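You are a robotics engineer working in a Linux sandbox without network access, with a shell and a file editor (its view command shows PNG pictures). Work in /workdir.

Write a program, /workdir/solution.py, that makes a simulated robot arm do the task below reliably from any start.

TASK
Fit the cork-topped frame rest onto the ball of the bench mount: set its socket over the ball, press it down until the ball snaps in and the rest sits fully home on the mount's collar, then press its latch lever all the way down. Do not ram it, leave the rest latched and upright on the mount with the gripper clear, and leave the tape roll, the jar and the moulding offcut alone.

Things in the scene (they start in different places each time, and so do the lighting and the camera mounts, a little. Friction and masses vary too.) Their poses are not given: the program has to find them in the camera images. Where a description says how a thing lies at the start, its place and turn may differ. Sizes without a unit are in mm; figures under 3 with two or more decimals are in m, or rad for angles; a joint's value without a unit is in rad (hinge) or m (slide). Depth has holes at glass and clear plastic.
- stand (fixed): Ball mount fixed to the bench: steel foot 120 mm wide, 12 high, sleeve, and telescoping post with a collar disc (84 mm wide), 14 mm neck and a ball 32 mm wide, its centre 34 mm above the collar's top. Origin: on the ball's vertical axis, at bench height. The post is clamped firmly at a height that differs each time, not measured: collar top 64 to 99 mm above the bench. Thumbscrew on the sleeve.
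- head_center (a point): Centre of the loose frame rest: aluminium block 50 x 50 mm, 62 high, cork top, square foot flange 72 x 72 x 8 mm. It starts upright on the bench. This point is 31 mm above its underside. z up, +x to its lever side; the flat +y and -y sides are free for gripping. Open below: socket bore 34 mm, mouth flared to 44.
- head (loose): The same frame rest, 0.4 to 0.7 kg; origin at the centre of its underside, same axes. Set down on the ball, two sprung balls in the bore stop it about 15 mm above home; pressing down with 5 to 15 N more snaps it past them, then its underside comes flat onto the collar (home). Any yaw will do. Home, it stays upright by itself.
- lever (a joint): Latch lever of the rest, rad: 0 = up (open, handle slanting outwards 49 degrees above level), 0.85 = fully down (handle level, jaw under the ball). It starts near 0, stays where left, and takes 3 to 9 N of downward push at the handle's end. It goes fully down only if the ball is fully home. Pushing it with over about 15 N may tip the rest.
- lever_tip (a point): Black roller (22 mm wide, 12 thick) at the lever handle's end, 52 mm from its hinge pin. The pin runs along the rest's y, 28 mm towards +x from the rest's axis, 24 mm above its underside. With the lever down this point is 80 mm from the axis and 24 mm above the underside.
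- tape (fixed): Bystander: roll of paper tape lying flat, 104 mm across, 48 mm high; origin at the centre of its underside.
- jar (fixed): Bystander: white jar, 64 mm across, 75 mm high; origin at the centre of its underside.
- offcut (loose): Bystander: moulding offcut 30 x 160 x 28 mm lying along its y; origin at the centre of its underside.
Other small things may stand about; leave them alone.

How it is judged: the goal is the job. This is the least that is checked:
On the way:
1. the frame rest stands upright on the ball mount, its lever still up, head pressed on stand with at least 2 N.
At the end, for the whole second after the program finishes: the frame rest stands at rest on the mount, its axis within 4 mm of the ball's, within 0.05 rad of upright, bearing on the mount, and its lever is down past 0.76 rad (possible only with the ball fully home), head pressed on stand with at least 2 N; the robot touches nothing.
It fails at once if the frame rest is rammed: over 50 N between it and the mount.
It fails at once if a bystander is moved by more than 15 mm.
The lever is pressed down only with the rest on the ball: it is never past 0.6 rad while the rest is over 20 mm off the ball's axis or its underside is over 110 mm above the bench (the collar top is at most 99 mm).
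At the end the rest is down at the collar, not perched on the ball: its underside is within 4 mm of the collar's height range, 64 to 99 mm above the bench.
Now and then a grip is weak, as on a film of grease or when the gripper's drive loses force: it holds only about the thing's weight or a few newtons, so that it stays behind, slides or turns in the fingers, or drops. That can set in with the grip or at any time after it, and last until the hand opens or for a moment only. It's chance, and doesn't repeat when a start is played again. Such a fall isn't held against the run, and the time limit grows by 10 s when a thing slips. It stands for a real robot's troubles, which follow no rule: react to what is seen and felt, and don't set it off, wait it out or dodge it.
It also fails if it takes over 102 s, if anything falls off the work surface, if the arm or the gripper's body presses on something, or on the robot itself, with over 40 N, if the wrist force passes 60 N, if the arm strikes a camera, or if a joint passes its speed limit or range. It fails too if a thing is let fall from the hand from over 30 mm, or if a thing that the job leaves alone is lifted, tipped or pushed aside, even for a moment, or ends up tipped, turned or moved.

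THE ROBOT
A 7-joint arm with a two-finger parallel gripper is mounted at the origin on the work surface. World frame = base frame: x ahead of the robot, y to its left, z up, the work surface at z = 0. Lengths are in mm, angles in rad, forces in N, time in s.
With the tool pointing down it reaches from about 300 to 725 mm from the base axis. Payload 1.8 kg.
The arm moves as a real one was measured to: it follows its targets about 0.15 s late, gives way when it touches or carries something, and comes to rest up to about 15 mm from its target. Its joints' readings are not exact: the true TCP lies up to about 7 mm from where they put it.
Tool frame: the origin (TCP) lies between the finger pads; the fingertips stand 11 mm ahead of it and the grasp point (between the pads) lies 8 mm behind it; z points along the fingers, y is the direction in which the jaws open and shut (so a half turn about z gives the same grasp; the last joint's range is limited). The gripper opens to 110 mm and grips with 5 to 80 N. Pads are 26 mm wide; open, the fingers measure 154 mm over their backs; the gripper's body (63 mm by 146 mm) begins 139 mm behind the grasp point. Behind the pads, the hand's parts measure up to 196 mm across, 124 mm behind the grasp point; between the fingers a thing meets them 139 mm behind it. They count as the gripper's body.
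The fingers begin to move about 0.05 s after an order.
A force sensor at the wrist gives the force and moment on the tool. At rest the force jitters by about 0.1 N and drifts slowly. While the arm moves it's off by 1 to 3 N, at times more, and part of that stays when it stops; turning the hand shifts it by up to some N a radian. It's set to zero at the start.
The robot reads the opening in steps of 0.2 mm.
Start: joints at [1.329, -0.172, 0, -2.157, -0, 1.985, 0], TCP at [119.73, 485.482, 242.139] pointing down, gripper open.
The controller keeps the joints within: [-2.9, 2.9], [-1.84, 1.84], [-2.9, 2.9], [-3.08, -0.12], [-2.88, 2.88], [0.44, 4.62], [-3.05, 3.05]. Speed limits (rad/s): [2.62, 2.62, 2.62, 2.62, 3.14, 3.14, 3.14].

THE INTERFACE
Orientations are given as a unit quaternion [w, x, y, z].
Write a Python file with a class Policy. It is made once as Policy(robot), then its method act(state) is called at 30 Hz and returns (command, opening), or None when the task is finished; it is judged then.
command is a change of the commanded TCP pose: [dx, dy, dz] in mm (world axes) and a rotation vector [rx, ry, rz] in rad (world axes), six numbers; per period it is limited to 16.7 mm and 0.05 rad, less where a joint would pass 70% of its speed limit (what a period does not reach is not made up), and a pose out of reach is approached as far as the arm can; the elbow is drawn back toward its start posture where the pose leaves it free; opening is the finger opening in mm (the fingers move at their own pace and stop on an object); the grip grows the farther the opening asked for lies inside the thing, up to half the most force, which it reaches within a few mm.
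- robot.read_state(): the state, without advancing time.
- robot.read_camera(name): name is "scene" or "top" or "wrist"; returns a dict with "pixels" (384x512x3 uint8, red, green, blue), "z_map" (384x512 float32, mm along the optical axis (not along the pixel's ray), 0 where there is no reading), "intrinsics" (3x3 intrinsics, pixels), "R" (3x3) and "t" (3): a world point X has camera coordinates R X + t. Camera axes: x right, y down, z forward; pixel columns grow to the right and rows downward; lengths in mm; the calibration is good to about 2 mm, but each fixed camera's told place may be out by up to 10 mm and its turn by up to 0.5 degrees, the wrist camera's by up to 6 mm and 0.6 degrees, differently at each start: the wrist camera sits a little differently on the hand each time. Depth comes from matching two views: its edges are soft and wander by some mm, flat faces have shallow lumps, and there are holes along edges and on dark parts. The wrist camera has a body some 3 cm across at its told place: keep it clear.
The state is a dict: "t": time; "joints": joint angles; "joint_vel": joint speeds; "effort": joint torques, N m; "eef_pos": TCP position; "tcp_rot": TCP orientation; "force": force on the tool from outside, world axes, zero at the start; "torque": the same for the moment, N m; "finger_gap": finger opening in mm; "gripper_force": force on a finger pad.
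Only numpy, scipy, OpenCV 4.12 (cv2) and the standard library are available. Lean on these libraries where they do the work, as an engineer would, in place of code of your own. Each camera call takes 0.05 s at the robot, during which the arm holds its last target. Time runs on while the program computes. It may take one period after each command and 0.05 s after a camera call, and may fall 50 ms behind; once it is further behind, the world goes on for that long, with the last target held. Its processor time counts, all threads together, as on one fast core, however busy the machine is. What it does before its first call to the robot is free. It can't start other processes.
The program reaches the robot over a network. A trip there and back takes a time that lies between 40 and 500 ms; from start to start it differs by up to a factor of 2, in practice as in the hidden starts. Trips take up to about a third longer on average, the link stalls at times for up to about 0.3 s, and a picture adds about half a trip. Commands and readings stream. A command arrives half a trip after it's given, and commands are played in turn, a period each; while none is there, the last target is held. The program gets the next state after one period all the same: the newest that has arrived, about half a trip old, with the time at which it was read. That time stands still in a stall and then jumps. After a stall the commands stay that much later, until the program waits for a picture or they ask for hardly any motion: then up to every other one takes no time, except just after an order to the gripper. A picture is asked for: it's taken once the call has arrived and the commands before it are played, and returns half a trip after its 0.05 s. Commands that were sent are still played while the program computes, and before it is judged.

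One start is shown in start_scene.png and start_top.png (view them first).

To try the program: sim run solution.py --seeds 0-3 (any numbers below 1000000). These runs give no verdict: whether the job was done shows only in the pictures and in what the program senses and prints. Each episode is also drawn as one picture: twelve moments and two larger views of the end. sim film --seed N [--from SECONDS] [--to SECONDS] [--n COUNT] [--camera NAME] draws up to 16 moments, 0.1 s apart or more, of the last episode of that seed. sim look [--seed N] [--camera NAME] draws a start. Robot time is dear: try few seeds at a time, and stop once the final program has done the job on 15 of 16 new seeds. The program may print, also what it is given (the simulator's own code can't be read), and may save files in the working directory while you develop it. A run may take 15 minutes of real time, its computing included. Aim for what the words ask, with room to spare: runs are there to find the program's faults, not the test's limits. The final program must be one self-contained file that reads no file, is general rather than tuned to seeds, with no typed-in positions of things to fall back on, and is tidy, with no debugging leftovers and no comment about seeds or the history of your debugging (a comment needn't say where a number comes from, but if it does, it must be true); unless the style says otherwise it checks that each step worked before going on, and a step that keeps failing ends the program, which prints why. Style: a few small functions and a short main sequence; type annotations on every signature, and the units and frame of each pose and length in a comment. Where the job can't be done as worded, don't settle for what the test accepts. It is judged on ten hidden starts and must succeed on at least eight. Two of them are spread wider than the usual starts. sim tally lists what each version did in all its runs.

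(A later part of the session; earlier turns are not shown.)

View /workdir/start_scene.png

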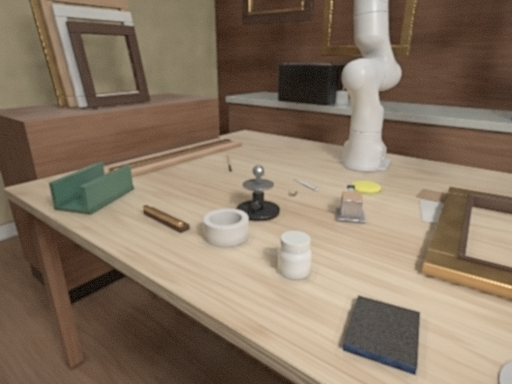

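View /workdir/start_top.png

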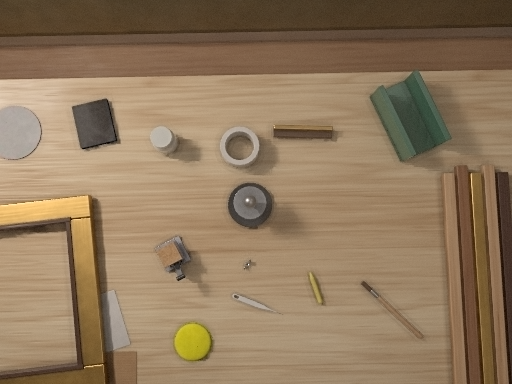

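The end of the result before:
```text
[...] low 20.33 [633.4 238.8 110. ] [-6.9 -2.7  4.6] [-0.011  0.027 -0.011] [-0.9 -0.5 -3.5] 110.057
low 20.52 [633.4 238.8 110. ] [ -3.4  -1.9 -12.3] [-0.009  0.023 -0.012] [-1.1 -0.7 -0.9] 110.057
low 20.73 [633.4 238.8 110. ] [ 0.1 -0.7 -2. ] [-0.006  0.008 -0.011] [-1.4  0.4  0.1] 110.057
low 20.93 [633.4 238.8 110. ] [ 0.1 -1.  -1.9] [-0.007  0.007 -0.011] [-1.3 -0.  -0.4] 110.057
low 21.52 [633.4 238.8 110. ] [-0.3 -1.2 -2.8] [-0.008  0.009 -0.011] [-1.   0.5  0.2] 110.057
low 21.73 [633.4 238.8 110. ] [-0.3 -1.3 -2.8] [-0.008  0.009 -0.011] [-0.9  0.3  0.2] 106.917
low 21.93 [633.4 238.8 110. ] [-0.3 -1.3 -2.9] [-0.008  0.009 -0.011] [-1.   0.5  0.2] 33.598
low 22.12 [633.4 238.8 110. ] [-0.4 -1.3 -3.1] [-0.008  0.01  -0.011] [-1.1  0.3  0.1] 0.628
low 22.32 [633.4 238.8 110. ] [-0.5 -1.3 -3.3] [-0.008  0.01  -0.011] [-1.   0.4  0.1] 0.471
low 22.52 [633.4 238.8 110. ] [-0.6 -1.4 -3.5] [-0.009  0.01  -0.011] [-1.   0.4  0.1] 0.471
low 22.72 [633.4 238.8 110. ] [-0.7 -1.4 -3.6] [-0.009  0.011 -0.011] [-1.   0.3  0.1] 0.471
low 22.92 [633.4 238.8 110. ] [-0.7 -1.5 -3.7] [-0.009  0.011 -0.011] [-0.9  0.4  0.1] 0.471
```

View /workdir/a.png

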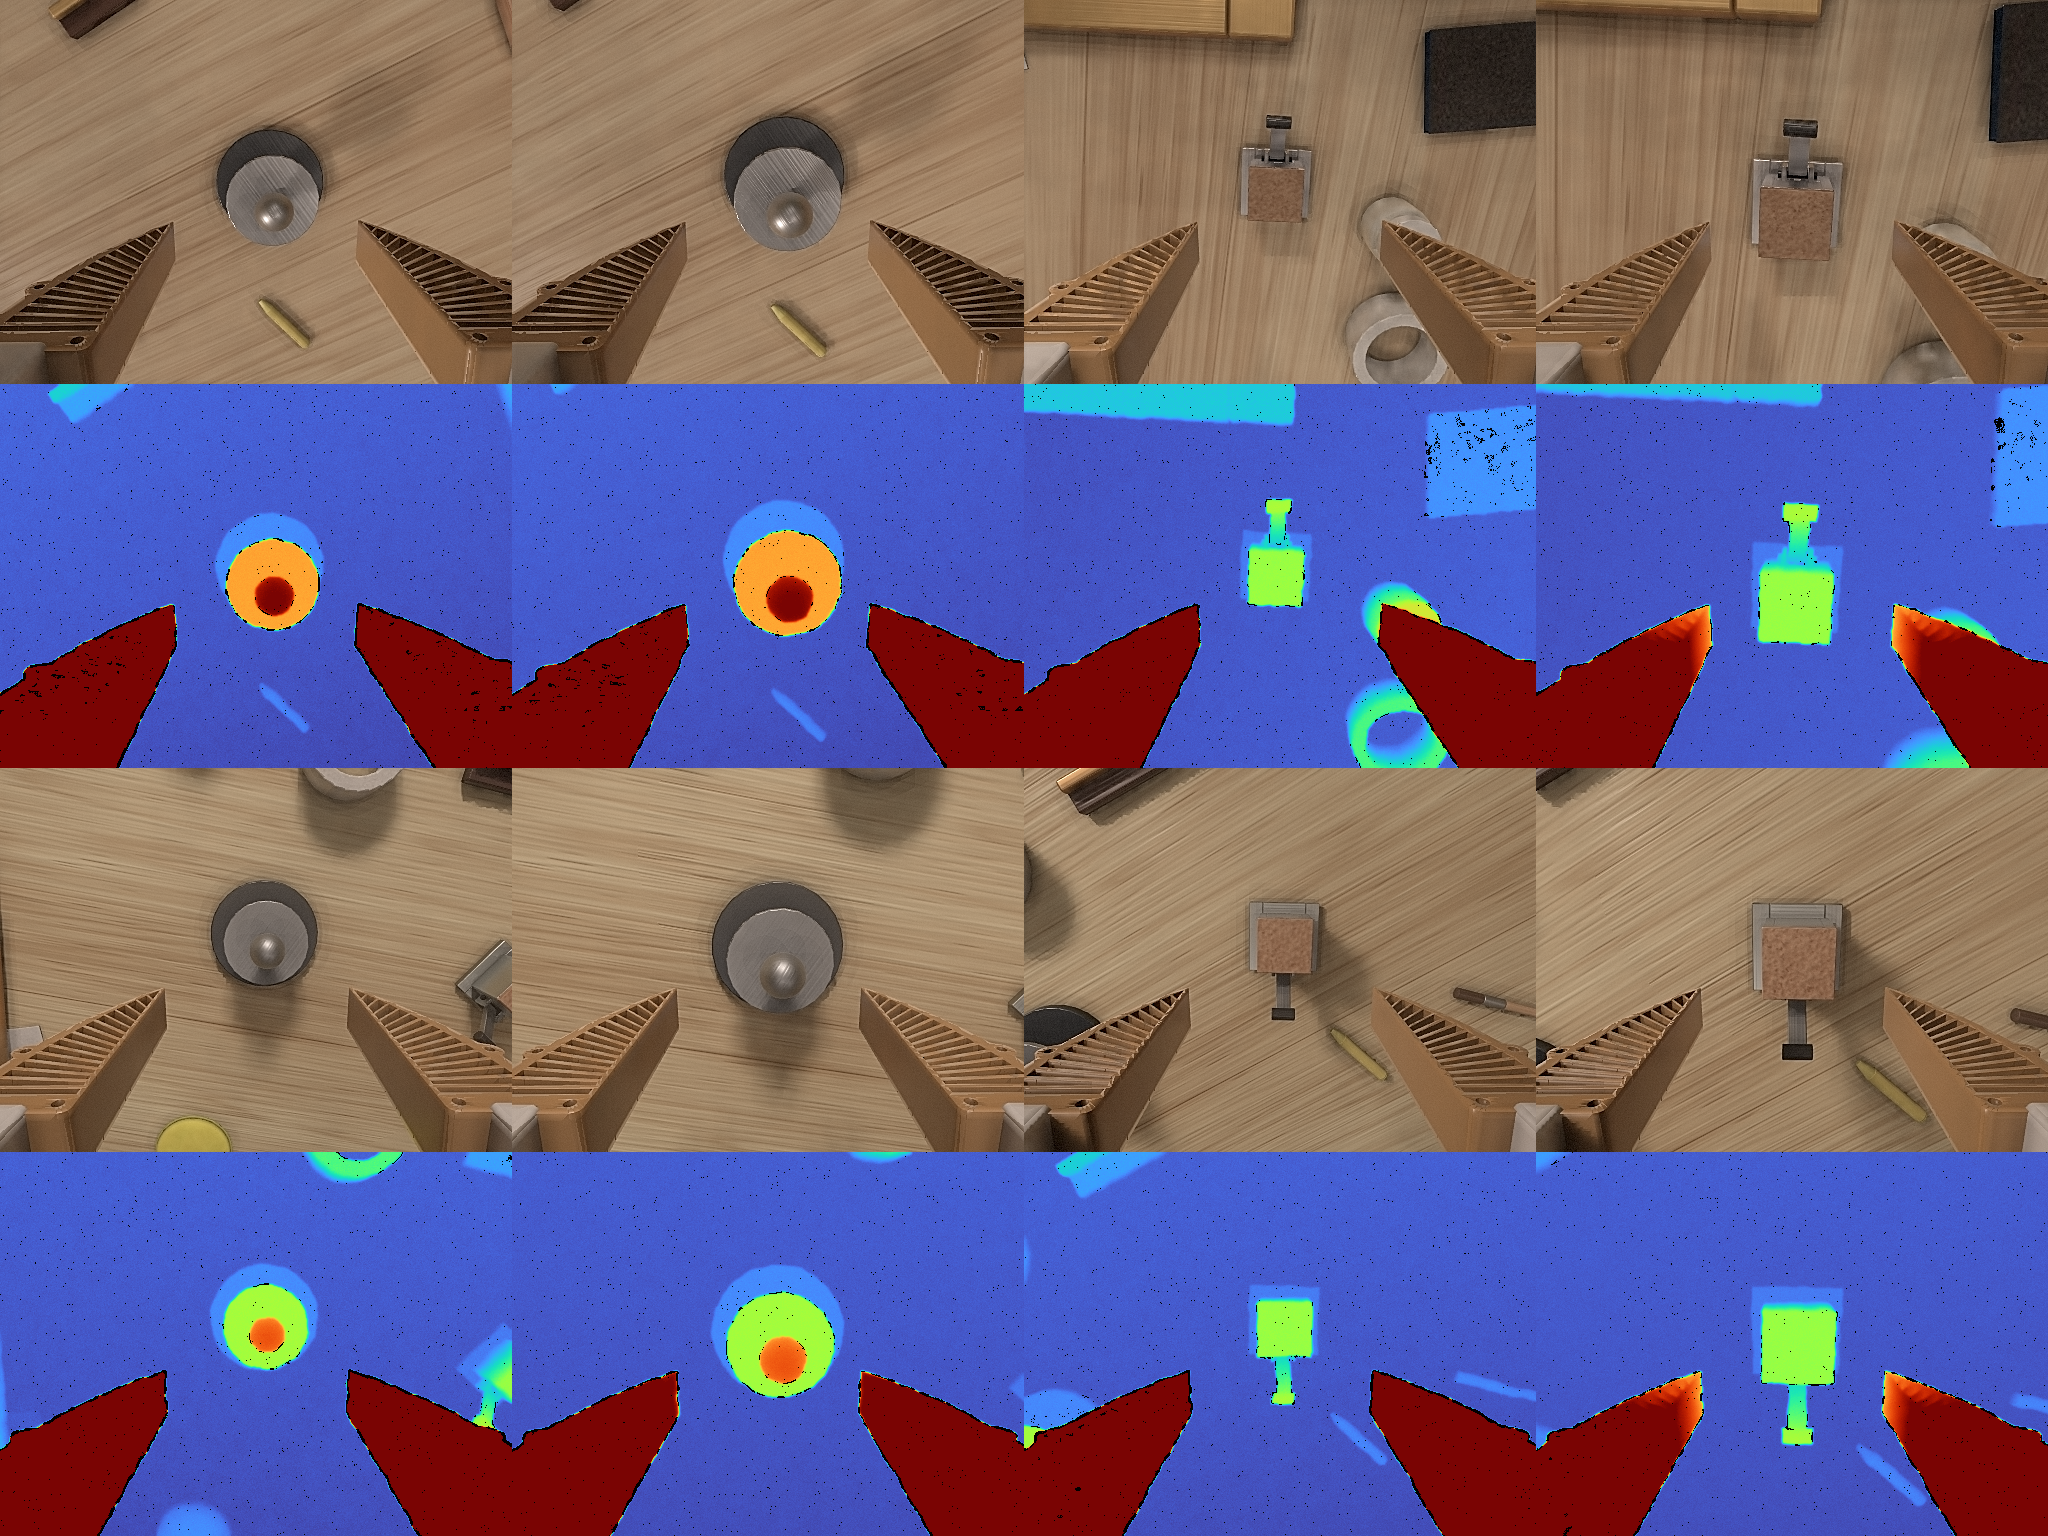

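```bash
cd /workdir; cat > solution.py <<'E'
"""Fit the frame rest onto the ball mount and press its latch lever down.

Lengths are in mm, angles in rad, forces in N, times in s. A pose is a 4x4 matrix and, like a
point, is given in the world (base) frame unless a comment names another. The rest frame has its
origin at the centre of the rest's underside, z up and x towards the lever.
"""
from __future__ import annotations

from typing import Any, Callable, Generator, NamedTuple

import cv2
import numpy as np
from scipy import ndimage
from scipy.optimize import least_squares
from scipy.spatial.transform import Rotation

Array = np.ndarray
Order = tuple[Array, float]  # change of the commanded TCP pose, finger opening
Steps = Generator[Order, None, Any]

PERIOD = 1 / 30  # s

# The parts, mm.
BALL_RADIUS = 16.0
BALL_ABOVE_COLLAR = 34.0  # ball's centre over the collar's top
REST_WIDTH = 50.0
REST_HEIGHT = 62.0
LEVER_PIN = np.array([28.0, 0.0, 24.0])  # rest frame
LEVER_LENGTH = 52.0
LEVER_TRAVEL = 0.85  # rad, from open to level
ROLLER_RADIUS = 6.0

# The hand, mm in the tool frame.
FINGERTIP = 11.0  # along z
PAD_HALF_WIDTH = 13.0  # along x


class StepFailed(Exception):
    """A step did not have the effect it should have."""


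# ---------------------------------------------------------------- geometry

def pose(position: Any, rotation: Rotation = Rotation.identity()) -> Array:
    """Pose from a position (mm) and a rotation, in the frame that these are given in."""
    matrix = np.eye(4)
    matrix[:3, :3], matrix[:3, 3] = rotation.as_matrix(), position
    return matrix


def local(frame: Array, points: Array) -> Array:
    """World points (mm) expressed in the given frame."""
    return (points - frame[:3, 3]) @ frame[:3, :3]


def tilt(frame: Array) -> float:
    """Angle (rad) between a frame's z axis and the vertical."""
    return float(np.arccos(min(abs(frame[2, 2]), 1.0)))


def fit_plane(points: Array, tolerances: tuple[float, ...]) -> Array:
    """Frame on the plane that most points lie in, z upwards; tolerances (mm) shed the outliers."""
    frame = pose(np.median(points, axis=0))
    for tolerance in tolerances:
        near = points[np.abs(local(frame, points)[:, 2]) < tolerance]
        if len(near) < 10:
            break
        normal = np.linalg.eigh(np.cov(near.T))[1][:, 0]
        turn = Rotation.align_vectors([normal * np.sign(normal[2])], [[0, 0, 1]])[0]
        frame = pose(near.mean(axis=0), turn)
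    return frame


# ---------------------------------------------------------------- vision

class View(NamedTuple):
    points: Array  # per pixel, world mm; NaN where there is no reading
    pixels: Array  # per pixel, red, green, blue


class Rest(NamedTuple):
    frame: Array  # the rest frame in the world
    lever: float  # rad, 0 = open


def unproject(shot: dict[str, Array]) -> Array:
    """World point (mm) of each pixel of a camera shot."""
    depth = np.where(shot["z_map"] > 0, shot["z_map"], np.nan)
    rows, columns = np.indices(depth.shape)
    rays = np.dstack([columns, rows, np.ones_like(rows)]) @ np.linalg.inv(shot["intrinsics"]).T
    return (rays * depth[..., None] - shot["t"]) @ shot["R"]


def levelled(points: Array) -> Array:
    """The world points (mm) with z measured from the bench that they show."""
    sample = points[::4, ::4]
    bench = fit_plane(sample[np.abs(sample[..., 2]) < 25], (12, 6, 3))
    return np.dstack([points[..., :2], local(bench, points)[..., 2]])


def blobs(mask: Array, points: Array) -> list[Array]:
    """The world points (mm) of each sizeable connected region of the mask."""
    labels, _ = ndimage.label(mask)
    return [points[labels == i] for i in np.flatnonzero(np.bincount(labels.ravel()) > 100) if i]


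def camera_offset(points: Array, gap: float) -> Array:
    """Error (mm, tool frame) of the wrist camera's points (tool frame), from the open fingers."""
    fingers = points[(points[..., 2] > -70) & (points[..., 2] < -20)]
    fronts, insides = [], []
    for finger in (fingers[fingers[:, 1] < 0], fingers[fingers[:, 1] > 0]):
        front = np.percentile(finger[:, 0], 90)
        pad = finger[(finger[:, 0] < front - 6) & (finger[:, 0] > front - 20)]
        fronts.append(front)
        insides.append(np.median(pad[np.abs(pad[:, 1]) < gap / 2 + 8, 1]))
    return np.array([np.mean(fronts) - PAD_HALF_WIDTH, np.mean(insides), 0.0])


def find_mount(view: View) -> Array | None:
    """Centre of the collar's top (world, mm): a flat ring with a ball above its middle."""
    cloud = view.points[view.points[..., 2] > 50]
    for blob in blobs(view.points[..., 2] > 50, view.points):
        top = np.percentile(blob[:, 2], 99)
        apex = np.median(blob[blob[:, 2] > top - 8], axis=0)
        radius = np.linalg.norm(cloud[:, :2] - apex[:2], axis=1)
        ring = cloud[(radius > 24) & (radius < 36), 2]
        if not 100 < top < 170 or len(ring) < 50 or not 38 < top - np.median(ring) < 60:
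            continue
        collar = np.median(ring)
        ball = cloud[(radius < BALL_RADIUS) & (cloud[:, 2] > top - 10)]
        centre = least_squares(lambda c: np.linalg.norm(ball - c, axis=1) - BALL_RADIUS,
                               [*apex[:2], top - BALL_RADIUS], loss="soft_l1").x
        return np.array([*centre[:2], collar])
    return None


def lever_points(frame: Array, cloud: Array) -> Array:
    """Points where the lever's handle can be, as (mm from the pin, rad above level)."""
    x, y, z = (local(frame, cloud) - LEVER_PIN).T
    reach, slope = np.hypot(x, z), np.arctan2(z, x)
    on_handle = (np.abs(y) < 5) & (reach > 22) & (reach < 44) & (slope > -0.15) & (slope < 1.15)
    return np.column_stack([reach, slope])[on_handle]


def find_rest(view: View) -> Rest | None:
    """The rest, known by its square of cork; None if no such square faces upwards."""
    red, green, blue = cv2.blur(view.pixels, (3, 3)).astype(float).transpose(2, 0, 1)
    brown = (red > 1.12 * green) & (red > 1.35 * blue) & (view.points[..., 2] > 45)
    for blob in blobs(brown, view.points):
        plane = fit_plane(blob, (12, 5, 3, 2))
        flat = local(plane, blob)
        flat = flat[np.abs(flat[:, 2]) < 4, :2].astype(np.float32)
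        if len(flat) < 100:
            continue
        centre, sides, degrees = cv2.minAreaRect(flat)
        if np.abs(np.subtract(sides, REST_WIDTH)).max() > 8:
            continue
        frames = [plane @ pose([*centre, -REST_HEIGHT], Rotation.from_euler("z", degrees + turn, degrees=True))
                  for turn in (0, 90, 180, 270)]
        cloud = view.points[np.linalg.norm(view.points - plane[:3, 3], axis=2) < 110]
        frame = max(frames, key=lambda f: len(lever_points(f, cloud)))
        handle = lever_points(frame, cloud)
        if len(handle) >= 5:
            slope = np.median(handle[:, 1] - np.arcsin(HANDLE_HALF_THICKNESS / handle[:, 0]))
            return Rest(frame, LEVER_TRAVEL - slope)
    return None
HANDLE_HALF_THICKNESS=3
E
cat > t3.py <<'E'
from solution import *
import pickle,glob,time
np.set_printoptions(precision=2,suppress=True)
def tcp(s): return pose(s['eef_pos'],Rotation.from_quat(np.roll(s['tcp_rot'],-1)))
def show(r): return None if r is None else (r.frame[:3,3],round(np.arctan2(r.frame[1,0],r.frame[0,0]),3),r.frame[:2,2].round(3).tolist(),round(r.lever,3))
for f in sorted(glob.glob('data/g*')):
    d=pickle.load(open(f,'rb'));t=time.time();v=View(levelled(unproject(d['top'])),d['top']['pixels'])
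    print(f,find_mount(v),show(find_rest(v)),camera_offset(local(tcp(d['state']),unproject(d['wrist'])),110),time.time()-t)
for f in sorted(glob.glob('data/e*')):
    log,pics=pickle.load(open(f,'rb'))
    for tag,c,s in pics[1:5]:
        P=unproject(c);L=local(tcp(s),P);o=camera_offset(L,110)
        P=P-tcp(s)[:3,:3]@o; P[L[...,2]<20]=np.nan
        v=View(P,c['pixels']);m=find_mount(v);print(tag,o,m,show(find_rest(v)))
        b=fit_plane(P[::4,::4][abs(P[::4,::4,2])<25],(12,6,3));print('    bench',b[:3,3],b[:2,2].round(3).tolist())
        if m is not None:
            q=P[(abs(P[...,2]-m[2])<3)&(np.linalg.norm(P[...,:2]-m[:2],axis=2)<55)][:,:2].astype(np.float32)
            print('    collar',cv2.fitEllipse(cv2.convexHull(q)))
E
python3 t3.py
```

```text
data/g0_6102.pkl [468.38  57.    67.37] (array([ 566.63, -317.04,    0.68]), np.float64(0.475), [0.006, -0.056], np.float64(0.126)) [ 0.16 -0.25  0.  ] 0.04849696159362793
data/g1_6486.pkl [ 532.19 -278.96   96.65] (array([632.85, 235.07,  -0.65]), np.float64(1.637), [-0.007, 0.051], np.float64(0.163)) [-3.08  1.42  0.  ] 0.03280234336853027
data/g2_7827.pkl [454.82 -96.1   87.71] (array([614.26,  89.3 ,  -0.22]), np.float64(2.757), [-0.041, 0.021], np.float64(0.071)) [-4.33  0.55  0.  ] 0.03500056266784668
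data/g3_3972.pkl [519.2   82.    65.16] (array([ 507.75, -197.64,    0.11]), np.float64(2.602), [0.075, -0.002], np.float64(0.153)) [-2.18 -4.42  0.  ] 0.031928062438964844
data/g4_5715.pkl [545.42  39.02  98.69] (array([665.4 , -65.27,  -0.4 ]), np.float64(2.391), [0.07, 0.038], np.float64(0.181)) [4.52 1.11 0.  ] 0.03307318687438965
data/g5_5500.pkl [ 582.64 -134.81   82.6 ] None [ 1.57 -0.16  0.  ] 0.028486251831054688
tostand [-2.19 -4.48  0.  ] [531.73  69.63  70.78] None
    bench [524.47  85.54   5.98] [-0.009, -0.001]
    collar ((531.9365234375, 69.4399642944336), (80.20577239990234, 81.9503173828125), 112.03162384033203)
low [-2.17 -4.45  0.  ] [531.26  69.25  70.51] None
    bench [536.88  80.88   5.67] [-0.01, -0.001]
    collar ((531.5364379882812, 69.24462127685547), (81.36505126953125, 81.85218048095703), 147.70672607421875)
tohead [-2.21 -4.53  0.  ] None (array([ 525.77, -217.06,    6.06]), np.float64(2.602), [-0.014, 0.003], np.float64(0.089))
    bench [ 522.53 -216.56    6.07] [-0.009, 0.004]
low [-2.17 -4.32  0.  ] None (array([ 524.53, -215.93,    5.64]), np.float64(2.599), [-0.006, 0.003], np.float64(0.073))
    bench [ 534.66 -216.35    5.69] [-0.009, 0.004]
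tostand [-3.28  1.8   0.  ] [ 532.23 -284.42  102.64] None
    bench [ 552.29 -275.83    6.18] [-0.011, 0.001]
    collar ((532.28271484375, -284.5238037109375), (80.57706451416016, 81.14215850830078), 61.567813873291016)
low [-3.09  1.42  0.  ] [ 531.55 -284.65  102.48] None
    bench [ 546.77 -270.56    5.93] [-0.011, 0.001]
    collar ((531.8563232421875, -284.8833923339844), (81.04362487792969, 82.18155670166016), 38.73479080200195)
tohead [-3.23  1.23  0.  ] None (array([629.98, 236.96,   6.16]), np.float64(1.677), [-0.004, 0.005], np.float64(0.067))
    bench [617.88 236.16   5.91] [-0.007, 0.0]
low [-3.09  1.51  0.  ] None (array([629.44, 236.62,   5.98]), np.float64(1.658), [-0.006, 0.0], np.float64(0.088))
    bench [611.65 257.3    5.66] [-0.007, 0.001]
```

```bash
cd /workdir; cat > t4.py <<'E'
from solution import *
import pickle,glob,time
np.set_printoptions(precision=2,suppress=True)
ims=[]
for f in sorted(glob.glob('data/g*')):
    d=pickle.load(open(f,'rb'));view=View(levelled(unproject(d['top'])),d['top']['pixels'])
    red, green, blue = cv2.blur(view.pixels, (3, 3)).astype(float).transpose(2, 0, 1)
    brown = (red > 1.12 * green) & (red > 1.35 * blue) & (view.points[..., 2] > 45)
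    for blob in blobs(brown, view.points):
        plane = fit_plane(blob, (12, 5, 3, 2)); flat = local(plane, blob)
        flat = flat[np.abs(flat[:, 2]) < 4, :2].astype(np.float32)
        print(f,len(blob),len(flat),plane[:3,3],plane[:3,2],cv2.minAreaRect(flat))
        u=d['top']['intrinsics']@(d['top']['R']@plane[:3,3]+d['top']['t']);u=(u[:2]/u[2]).astype(int)
        if u.min()>35:
            sl=np.s_[u[1]-32:u[1]+32,u[0]-32:u[0]+32]
            h=cv2.applyColorMap(np.clip(np.nan_to_num(view.points[...,2])*3,0,255).astype(np.uint8),cv2.COLORMAP_TURBO)
            ims.append(np.vstack([view.pixels[sl][...,::-1],h[sl],np.dstack([brown[sl]*255]*3).astype(np.uint8)]))
cv2.imwrite('a.png',cv2.resize(np.hstack(ims),None,fx=4,fy=4,interpolation=0))
E
python3 t4.py
```

View /workdir/a.png

```text
data/g0_6102.pkl 359 271 [ 567.24 -319.26   62.65] [ 0.01 -0.06  1.  ] ((-0.2084054946899414, -1.2422523498535156), (44.51292037963867, 46.61495590209961), 27.247459411621094)
data/g1_6486.pkl 403 300 [632.26 238.57  61.25] [-0.01  0.05  1.  ] ((0.16059303283691406, -0.3026580810546875), (45.05918884277344, 50.364952087402344), 3.814404249191284)
data/g2_7827.pkl 341 242 [612.91  90.39  61.77] [-0.04  0.02  1.  ] ((-1.162175178527832, 0.20316314697265625), (43.28357696533203, 44.176856994628906), 67.93888854980469)
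data/g3_3972.pkl 378 279 [ 511.9  -198.06   61.97] [ 0.07 -0.    1.  ] ((0.4716615676879883, 0.3195209503173828), (46.632076263427734, 46.00778579711914), 59.15793228149414)
data/g4_5715.pkl 343 249 [669.92 -62.94  61.4 ] [0.07 0.04 1.  ] ((-0.1565380096435547, 0.037395477294921875), (47.32279968261719, 44.39043426513672), 47.075462341308594)
data/g5_5500.pkl 349 250 [668.17 125.63  61.87] [-0.04  0.02  1.  ] ((0.30353450775146484, -0.20604705810546875), (48.33714294433594, 41.382484436035156), 36.715675354003906)
```

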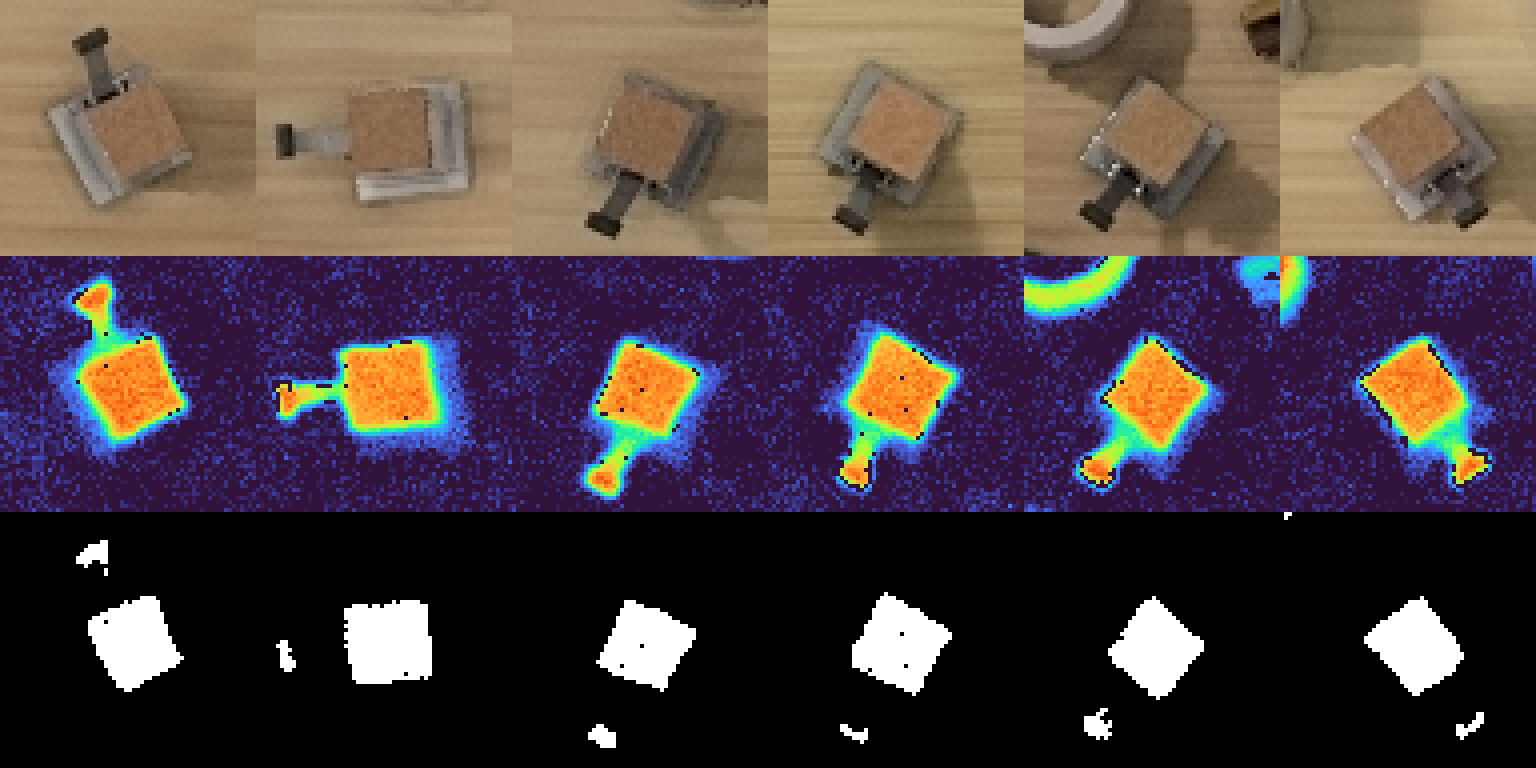

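```bash
cd /workdir; python3 - <<'E'
s=open('solution.py').read()
s=s.replace("HANDLE_HALF_THICKNESS=3\n","").replace("ROLLER_RADIUS = 6.0\n","ROLLER_RADIUS = 6.0\nHANDLE_HALF_THICKNESS = 3.0\n")
s=s.replace("if np.abs(np.subtract(sides, REST_WIDTH)).max() > 8:","if min(sides) < REST_WIDTH - 14 or max(sides) > REST_WIDTH + 9:  # soft edges shrink it")
s=s.replace('''def tilt(''','''def raised(frame: Array, height: float) -> Array:
    """The pose moved up by a height (mm)."""
    return pose([0, 0, height]) @ frame


def turn_between(start: Array, end: Array) -> Array:
    """Rotation vector (rad, world axes) that takes one pose's orientation to another's."""
    return Rotation.from_matrix(end[:3, :3] @ start[:3, :3].T).as_rotvec()


def wrapped(angle: float) -> float:
    """The same angle within half a turn of zero (rad)."""
    return (angle + np.pi) % (2 * np.pi) - np.pi


def to_polar(tcp: Array) -> Array:
    """A TCP pose as radius (mm), bearing (rad), height (mm), roll, pitch and yaw off the bearing (rad)."""
    x, y, z = tcp[:3, 3]
    roll, pitch, yaw = Rotation.from_matrix((tcp @ POINT_DOWN)[:3, :3]).as_euler("xyz")
    bearing = np.arctan2(y, x)
    return np.array([np.hypot(x, y), bearing, z, roll, pitch, wrapped(yaw - bearing)])


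def from_polar(radius: float, bearing: float, height: float, roll: float, pitch: float, twist: float) -> Array:
    """The inverse of to_polar."""
    return pose([radius * np.cos(bearing), radius * np.sin(bearing), height],
                Rotation.from_euler("xyz", [roll, pitch, twist + bearing])) @ POINT_DOWN


def hand_at(point: Array, twist: float) -> Array:
    """TCP pose at a world point (mm), pointing down, turned by twist (rad) off the point's bearing."""
    return from_polar(np.hypot(*point[:2]), np.arctan2(point[1], point[0]), point[2], 0, 0, twist)


def hand_on(rest: Array, point: Any, twist: float) -> Array:
    """TCP pose at a point (mm, rest frame), jaws along the rest's y, the way round nearer to twist (rad)."""
    options = [rest @ pose(point, Rotation.from_euler("z", turn)) @ POINT_DOWN for turn in (0, np.pi)]
    return min(options, key=lambda tcp: abs(to_polar(tcp)[5] - twist))


def tilt(''')
s=s.replace('''

class StepFailed''','''POINT_DOWN = np.diag([1.0, -1.0, -1.0, 1.0])  # half a turn about x

# The plan.
GRIP_HEIGHT = 31.0  # mm, TCP over the rest's underside
GRIP_OPENING = 78.0  # mm, before and after the grip
TRAVEL_HEIGHT = 200.0  # mm, TCP height at which the empty hand clears the highest mount
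BALL_CLEARANCE = 22.0  # mm, between the carried rest and the ball's top
SEAT_FORCE = 28.0  # N on the mount: the rest's weight and the stiffest snap, with a margin
LEVER_FORCE = 12.0  # N: more than the lever takes, less than tips the rest
ATTEMPTS = 4


class StepFailed''')
s+='''

# ---------------------------------------------------------------- the arm

class Arm:
    """Steers the TCP to a goal pose; its generator methods yield one order per period."""

    def __init__(self, robot: Any) -> None:
        self.robot = robot
        self.state = robot.read_state()
        self.start = self.goal = self.commanded = self.tcp
        self.opening = self.state["finger_gap"]  # mm
        self.trim = np.zeros(6)  # mm and rad, world axes: added to the goal against friction and sag
        self.lag = 0.4  # s from an order to the reading that shows its effect
        self.camera_error = np.zeros(3)  # mm, tool frame

    @property
    def tcp(self) -> Array:
        return pose(self.state["eef_pos"], Rotation.from_quat(np.roll(self.state["tcp_rot"], -1)))

    @property
    def error(self) -> Array:
        """What the TCP lacks to its goal (mm and rad, world axes)."""
        return np.r_[self.goal[:3, 3] - self.state["eef_pos"], turn_between(self.tcp, self.goal)]

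    def order(self) -> Order:
        """This period's order, towards the trimmed goal."""
        target = pose(self.goal[:3, 3] + self.trim[:3],
                      Rotation.from_rotvec(self.trim[3:]) * Rotation.from_matrix(self.goal[:3, :3]))
        change = np.r_[target[:3, 3] - self.commanded[:3, 3], turn_between(self.commanded, target)]
        self.commanded = target
        return change, self.opening

    def correct(self, axes: Any = 1.0) -> None:
        """Integrate one period's error into the trim, on the axes whose weight is not zero."""
        limit = np.repeat([20.0, 0.06], 3)
        self.trim = np.clip(self.trim + self.error * axes * 0.7 * PERIOD / self.lag, -limit, limit)

    def wait(self, seconds: float) -> Steps:
        for _ in range(round(seconds / PERIOD)):
            yield self.order()

    def move(self, target: Array, speed: float = 260.0, abort: Callable[[], bool] = bool) -> Steps:
        """Swing smoothly about the base to a TCP pose at a mean speed (mm/s); False if aborted."""
        start, end = to_polar(self.goal), to_polar(target)
        distance = np.linalg.norm(target[:3, 3] - self.goal[:3, 3])
        angle = np.linalg.norm(end[3:] - start[3:]) + abs(end[1] - start[1]) * 0.0
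        angle = max(angle, abs(end[5] + end[1] - start[5] - start[1]))
        duration = max(distance / speed, np.sqrt(distance / 80), angle / 0.9, np.sqrt(angle), 0.2)
        for share in np.linspace(0, 1, round(duration / PERIOD) + 1)[1:]:
            if abort():
                return False
            self.goal = from_polar(*(start + (end - start) * share**2 * (3 - 2 * share)))
            yield self.order()
        return True

    def reach(self, target: Array, tolerance: float = 2.0) -> Steps:
        """Move to a TCP pose and trim until it is met within a tolerance (mm), or for 2 s at most."""
        yield from self.move(target)
        yield from self.wait(self.lag + 0.1)
        for _ in range(round(2.0 / PERIOD)):
            if np.abs(self.error * np.repeat([1, 200], 3)).max() < tolerance:
                break
            self.correct()
            yield self.order()

    def rise(self, height: float) -> Steps:
        """Move straight up to a TCP height (mm), unless already above it."""
        if self.goal[2, 3] < height:
            yield from self.move(raised(self.goal, height - self.goal[2, 3]))

    def set_opening(self, opening: float) -> Steps:
        """Order a finger opening (mm) and wait for the fingers."""
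        self.opening = opening
        yield from self.wait(self.lag + 0.3)

    def steady_force(self) -> Generator[Order, None, Array]:
        """Mean force on the tool (N, world axes) over a moment's standstill."""
        readings = []
        for order in self.wait(0.25):
            yield order
            readings.append(self.state["force"])
        return np.mean(readings, axis=0)

    def shoot(self, camera: str) -> dict[str, Array]:
        shot = self.robot.read_camera(camera)
        self.state = self.robot.read_state()
        return shot

    def calibrate(self) -> None:
        """With the fingers wide open: measure the wrist camera's offset and, from its delay, the lag."""
        asked = self.robot.read_state()["t"]
        points = unproject(self.shoot("wrist"))
        self.lag = float(np.clip(0.15 + (self.state["t"] - asked) / 1.5, 0.25, 0.8))
        self.camera_error = camera_offset(local(self.tcp, points), self.state["finger_gap"])

    def look_from_top(self) -> View:
        shot = self.shoot("top")
        return View(levelled(unproject(shot)), shot["pixels"])

    def look(self) -> View:
        """The wrist camera's view, corrected for its offset, with the fingers blanked out."""
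        shot = self.shoot("wrist")
        points = unproject(shot) - self.tcp[:3, :3] @ self.camera_error
        x, y, z = local(self.tcp, points).transpose(2, 0, 1)
        points[(z < FINGERTIP + 8) & (np.abs(y) > self.state["finger_gap"] / 2 - 2)] = np.nan
        return View(points, shot["pixels"])


# ---------------------------------------------------------------- the steps

def measure_mount(arm: Arm, rough: Array, twist: float) -> Generator[Order, None, Array]:
    """Centre of the collar's top (world, mm), seen with the hand turned by twist (rad)."""
    for height in (95, 130, 170):
        yield from arm.reach(hand_at(rough + [0, 0, height], twist), tolerance=15)
        collar = find_mount(arm.look())
        if collar is not None:
            return collar
    raise StepFailed("the wrist camera does not find the mount")


def measure_rest(arm: Arm, rough: Array, twist: float) -> Generator[Order, None, Rest]:
    """The rest, seen from above its rough frame or else searched for with the top camera."""
    for _ in range(2):
        view_point = rough[:3, 3] + [0, 0, REST_HEIGHT + 50]
        view_point[2] = max(view_point[2], TRAVEL_HEIGHT)
        yield from arm.rise(view_point[2])
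        yield from arm.reach(hand_at(view_point, to_polar(hand_on(rough, [0, 0, 0], twist))[5]), tolerance=15)
        rest = find_rest(arm.look())
        if rest is not None:
            return rest
        yield from arm.reach(arm.start, tolerance=15)
        rest = find_rest(arm.look_from_top())
        if rest is None:
            break
        rough = rest.frame
    raise StepFailed("the rest is nowhere to be seen with its cork side up")


def held_rest(arm: Arm) -> Array:
    """The rest frame in the tool frame; fails unless the rest is between the fingers."""
    rest = find_rest(arm.look())
    if rest is None or abs(arm.state["finger_gap"] - REST_WIDTH) > 5:
        raise StepFailed("the rest is not in the hand")
    return np.linalg.inv(arm.tcp) @ rest.frame


def pick(arm: Arm, rest: Rest, twist: float) -> Steps:
    """Grip the rest by its flat sides."""
    arm.opening = GRIP_OPENING
    yield from arm.reach(hand_on(rest.frame, [0, 0, REST_HEIGHT + 30], twist))
    rest = find_rest(arm.look()) or rest
    free = yield from arm.steady_force()
    grip = hand_on(rest.frame, [0, 0, GRIP_HEIGHT], to_polar(arm.goal)[5])
    if not (yield from arm.move(grip, 45, lambda: np.linalg.norm(arm.state["force"] - free) > 8)):
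        raise StepFailed("the fingers met something on the way down")
    yield from arm.reach(grip, tolerance=3)
    yield from arm.set_opening(REST_WIDTH - 20)
    if abs(arm.state["finger_gap"] - REST_WIDTH) > 5:
        raise StepFailed("the fingers did not close on the rest")


def carry(arm: Arm, collar: Array, twist: float) -> Generator[Order, None, Array]:
    """Bring the gripped rest upright over the ball; returns the rest frame in the tool frame."""
    yield from arm.move(raised(arm.goal, 15))
    yield from arm.wait(arm.lag)
    held = held_rest(arm)
    if held[2, 3] > GRIP_HEIGHT + 6:
        raise StepFailed("the rest slid in the fingers")
    hover = collar + [0, 0, BALL_ABOVE_COLLAR + BALL_RADIUS + BALL_CLEARANCE]
    yield from arm.rise(hover[2] + held[2, 3])
    yield from arm.reach(hand_at(hover + [0, 0, held[2, 3]], twist), tolerance=15)
    held = held_rest(arm)
    x_axis = (arm.tcp @ held)[:3, 0]
    upright = pose(hover - [0, 0, 12], Rotation.from_euler("z", np.arctan2(x_axis[1], x_axis[0])))
    yield from arm.reach(upright @ np.linalg.inv(held), tolerance=1.5)
    return held


def seat(arm: Arm, collar: Array, held: Array) -> Steps:
    """Lower the held rest (rest frame in the tool frame) over the ball and press it home."""
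    free = yield from arm.steady_force()
    pressed = 0.0  # s at full force
    for _ in range(round(14 / PERIOD)):
        force = arm.state["force"] - free
        height = (arm.tcp @ held)[2, 3] - collar[2]
        sideways = force[:2] - np.clip(force[:2], -2, 2)
        if np.linalg.norm(force) < 2.5 and height > 40:
            arm.correct([1, 1, 0, 1, 1, 1])
        sink = np.clip((SEAT_FORCE - force[2]) * 0.4, -10, 20 if height > 30 else 10)
        arm.goal = pose(np.r_[np.clip(sideways * 0.6, -6, 6), -sink] * PERIOD) @ arm.goal
        pressed = pressed + PERIOD if force[2] > SEAT_FORCE - 4 else 0.0
        if pressed > 0.3:
            break
        yield arm.order()


def let_go(arm: Arm) -> Steps:
    """Take the pressure off, open the fingers and draw them back along their length."""
    yield from arm.set_opening(GRIP_OPENING)
    yield from arm.move(arm.goal @ pose([0, 0, -75]))


def roller(angle: float) -> Array:
    """Centre of the lever's roller (mm, rest frame) at a lever angle (rad)."""
    slope = LEVER_TRAVEL - angle
    return LEVER_PIN + LEVER_LENGTH * np.array([np.cos(slope), 0, np.sin(slope)])


def latch(arm: Arm, rest: Rest, twist: float) -> Steps:
    """Press the lever down with the shut fingertips, following the roller's arc."""
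    arc = np.array([roller(a) for a in np.linspace(LEVER_TRAVEL, 0, 12)]) + [0, 0, ROLLER_RADIUS + FINGERTIP]

    def on_arc(height: float) -> Array:
        return hand_on(rest.frame, [np.interp(height, arc[:, 2], arc[:, 0]), 0, height], twist)

    height = roller(rest.lever)[2] + ROLLER_RADIUS + FINGERTIP + 14  # mm, TCP in the rest frame
    arm.opening = 0.0
    yield from arm.reach(on_arc(height), tolerance=1.5)
    free = yield from arm.steady_force()
    pressed = 0.0
    for _ in range(round(12 / PERIOD)):
        push = arm.state["force"][2] - free[2]
        height -= np.clip((LEVER_FORCE - push) * 1.2, -10, 12) * PERIOD
        arm.goal = on_arc(height)
        arm.correct([0, 0, 0, 0, 0, 0])
        pressed = pressed + PERIOD if push > LEVER_FORCE - 1.5 else 0.0
        if pressed > 0.3 or local(rest.frame, arm.state["eef_pos"])[2] < arc[0, 2] - 10:
            break
        yield arm.order()
    yield from arm.move(raised(arm.goal, 80))
    arm.opening = GRIP_OPENING


def is_home(rest: Rest, collar: Array) -> bool:
    """Whether the rest stands on the collar (centre of its top, world mm)."""
    return bool(np.abs(rest.frame[:3, 3] - collar).max() < 5 and tilt(rest.frame) < 0.05)


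def job(arm: Arm) -> Steps:
    """Look, do the next thing that the rest still needs, and look again."""
    arm.calibrate()
    view = arm.look_from_top()
    collar, rest = find_mount(view), find_rest(view)
    if collar is None or rest is None:
        raise StepFailed("the top camera does not show both the mount and the rest")
    twist = np.copysign(np.pi / 2, to_polar(hand_on(rest.frame, [0, 0, 0], 0))[5])
    collar = yield from measure_mount(arm, collar, twist)
    rough = rest.frame
    for _ in range(ATTEMPTS + 2):
        rest = yield from measure_rest(arm, rough, to_polar(arm.goal)[5] / 4)
        rough = rest.frame
        print("rest", arm.state["t"], (rough[:3, 3] - collar).round(1), tilt(rough), rest.lever)
        try:
            if not is_home(rest, collar):
                yield from pick(arm, rest, 0)
                held = yield from carry(arm, collar, twist)
                yield from seat(arm, collar, held)
                rough = arm.tcp @ held
                yield from let_go(arm)
            elif rest.lever < 0.78:
                yield from latch(arm, rest, twist)
            else:
                return
        except StepFailed as failure:
            print("retrying:", failure)
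            yield from let_go(arm)
    raise StepFailed("the rest is still not latched on the mount")


class Policy:
    def __init__(self, robot: Any) -> None:
        self.arm = Arm(robot)
        self.steps = job(self.arm)

    def act(self, state: dict[str, Any]) -> Order | None:
        self.arm.state = state
        try:
            return next(self.steps, None)
        except StepFailed as failure:
            print("Stopped:", failure)
            return None
'''
open('solution.py','w').write(s)
E
cat > tail.txt <<'E'

import pickle
_P=Policy
class Policy(_P):
    def __init__(s,r):
        s.log=[];s.pics=[]
        class W:
            def read_state(_): return r.read_state()
            def read_camera(_,n):
                c=r.read_camera(n);s.pics.append((n,c,r.read_state()));return c
        super().__init__(W())
    def act(s,st):
        try: o=super().act(st)
        except Exception:
            import traceback;traceback.print_exc();o=None
        g=s.steps;n=[]
        while g is not None and hasattr(g,'gi_code'): n.append(g.gi_code.co_name);g=g.gi_yieldfrom
        s.log.append(('/'.join(n[1:]),st,s.arm.goal.copy(),s.arm.trim.copy()))
        if o is None:
            key=int(abs([p for p in s.pics if p[0]=='top'][0][1]['t'][0])*100);print('key',key,'lag',round(s.arm.lag,2),s.arm.camera_error.round(1))
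            pickle.dump((s.log,s.pics),open(f'data/r{key}.pkl','wb'))
        return o
E
cat > lg.py <<'E'
import sys,pickle
from solution import *
np.set_printoptions(precision=1,suppress=True,linewidth=200)
log,pics=pickle.load(open(f'data/r{sys.argv[1]}.pkl','rb'));n=int(sys.argv[2]);pat=sys.argv[3].split(',') if len(sys.argv)>3 else ['']
last=None
for i,(tag,s,g,tr) in enumerate(log):
    if (i%n==0 and any(p in tag for p in pat)) or tag!=last:
        T=pose(s['eef_pos'],Rotation.from_quat(np.roll(s['tcp_rot'],-1)))
        print(f"{s['t']:.2f}",tag,s['eef_pos'],'e',g[:3,3]-s['eef_pos'],(turn_between(T,g)*1000).astype(int),'tr',tr[:3],'F',s['force'],round(s['finger_gap'],1),round(s['gripper_force']))
    last=tag
E
cat solution.py tail.txt > dev.py; sim run dev.py --seeds 0
```

```text
seed 0: ran (53.17 s, 0.07 s of it while the program computed)
  peaks (forces smoothed over 0.04 s; joint_speed as a share of its limit): {'wrist_N': 19.06, 'joint_speed': 0.24}
  printed:
    rest 8.55 [ 99.  521.7 -96.4] 0.005052167033233087 0.06916789817814317
    rest 39.0 [ 0.8 -1.3  0.4] 0.007115899265245364 0.08365581992512683
    rest 51.6833 [-1.5  0.   0.2] 0.005740801917323483 0.848624609460006
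    key 6486 lag 0.33 [-3.1  1.5  0. ]
seed 0 drawn, picture: /workdir/pics/film_9_0.png
1 run
```

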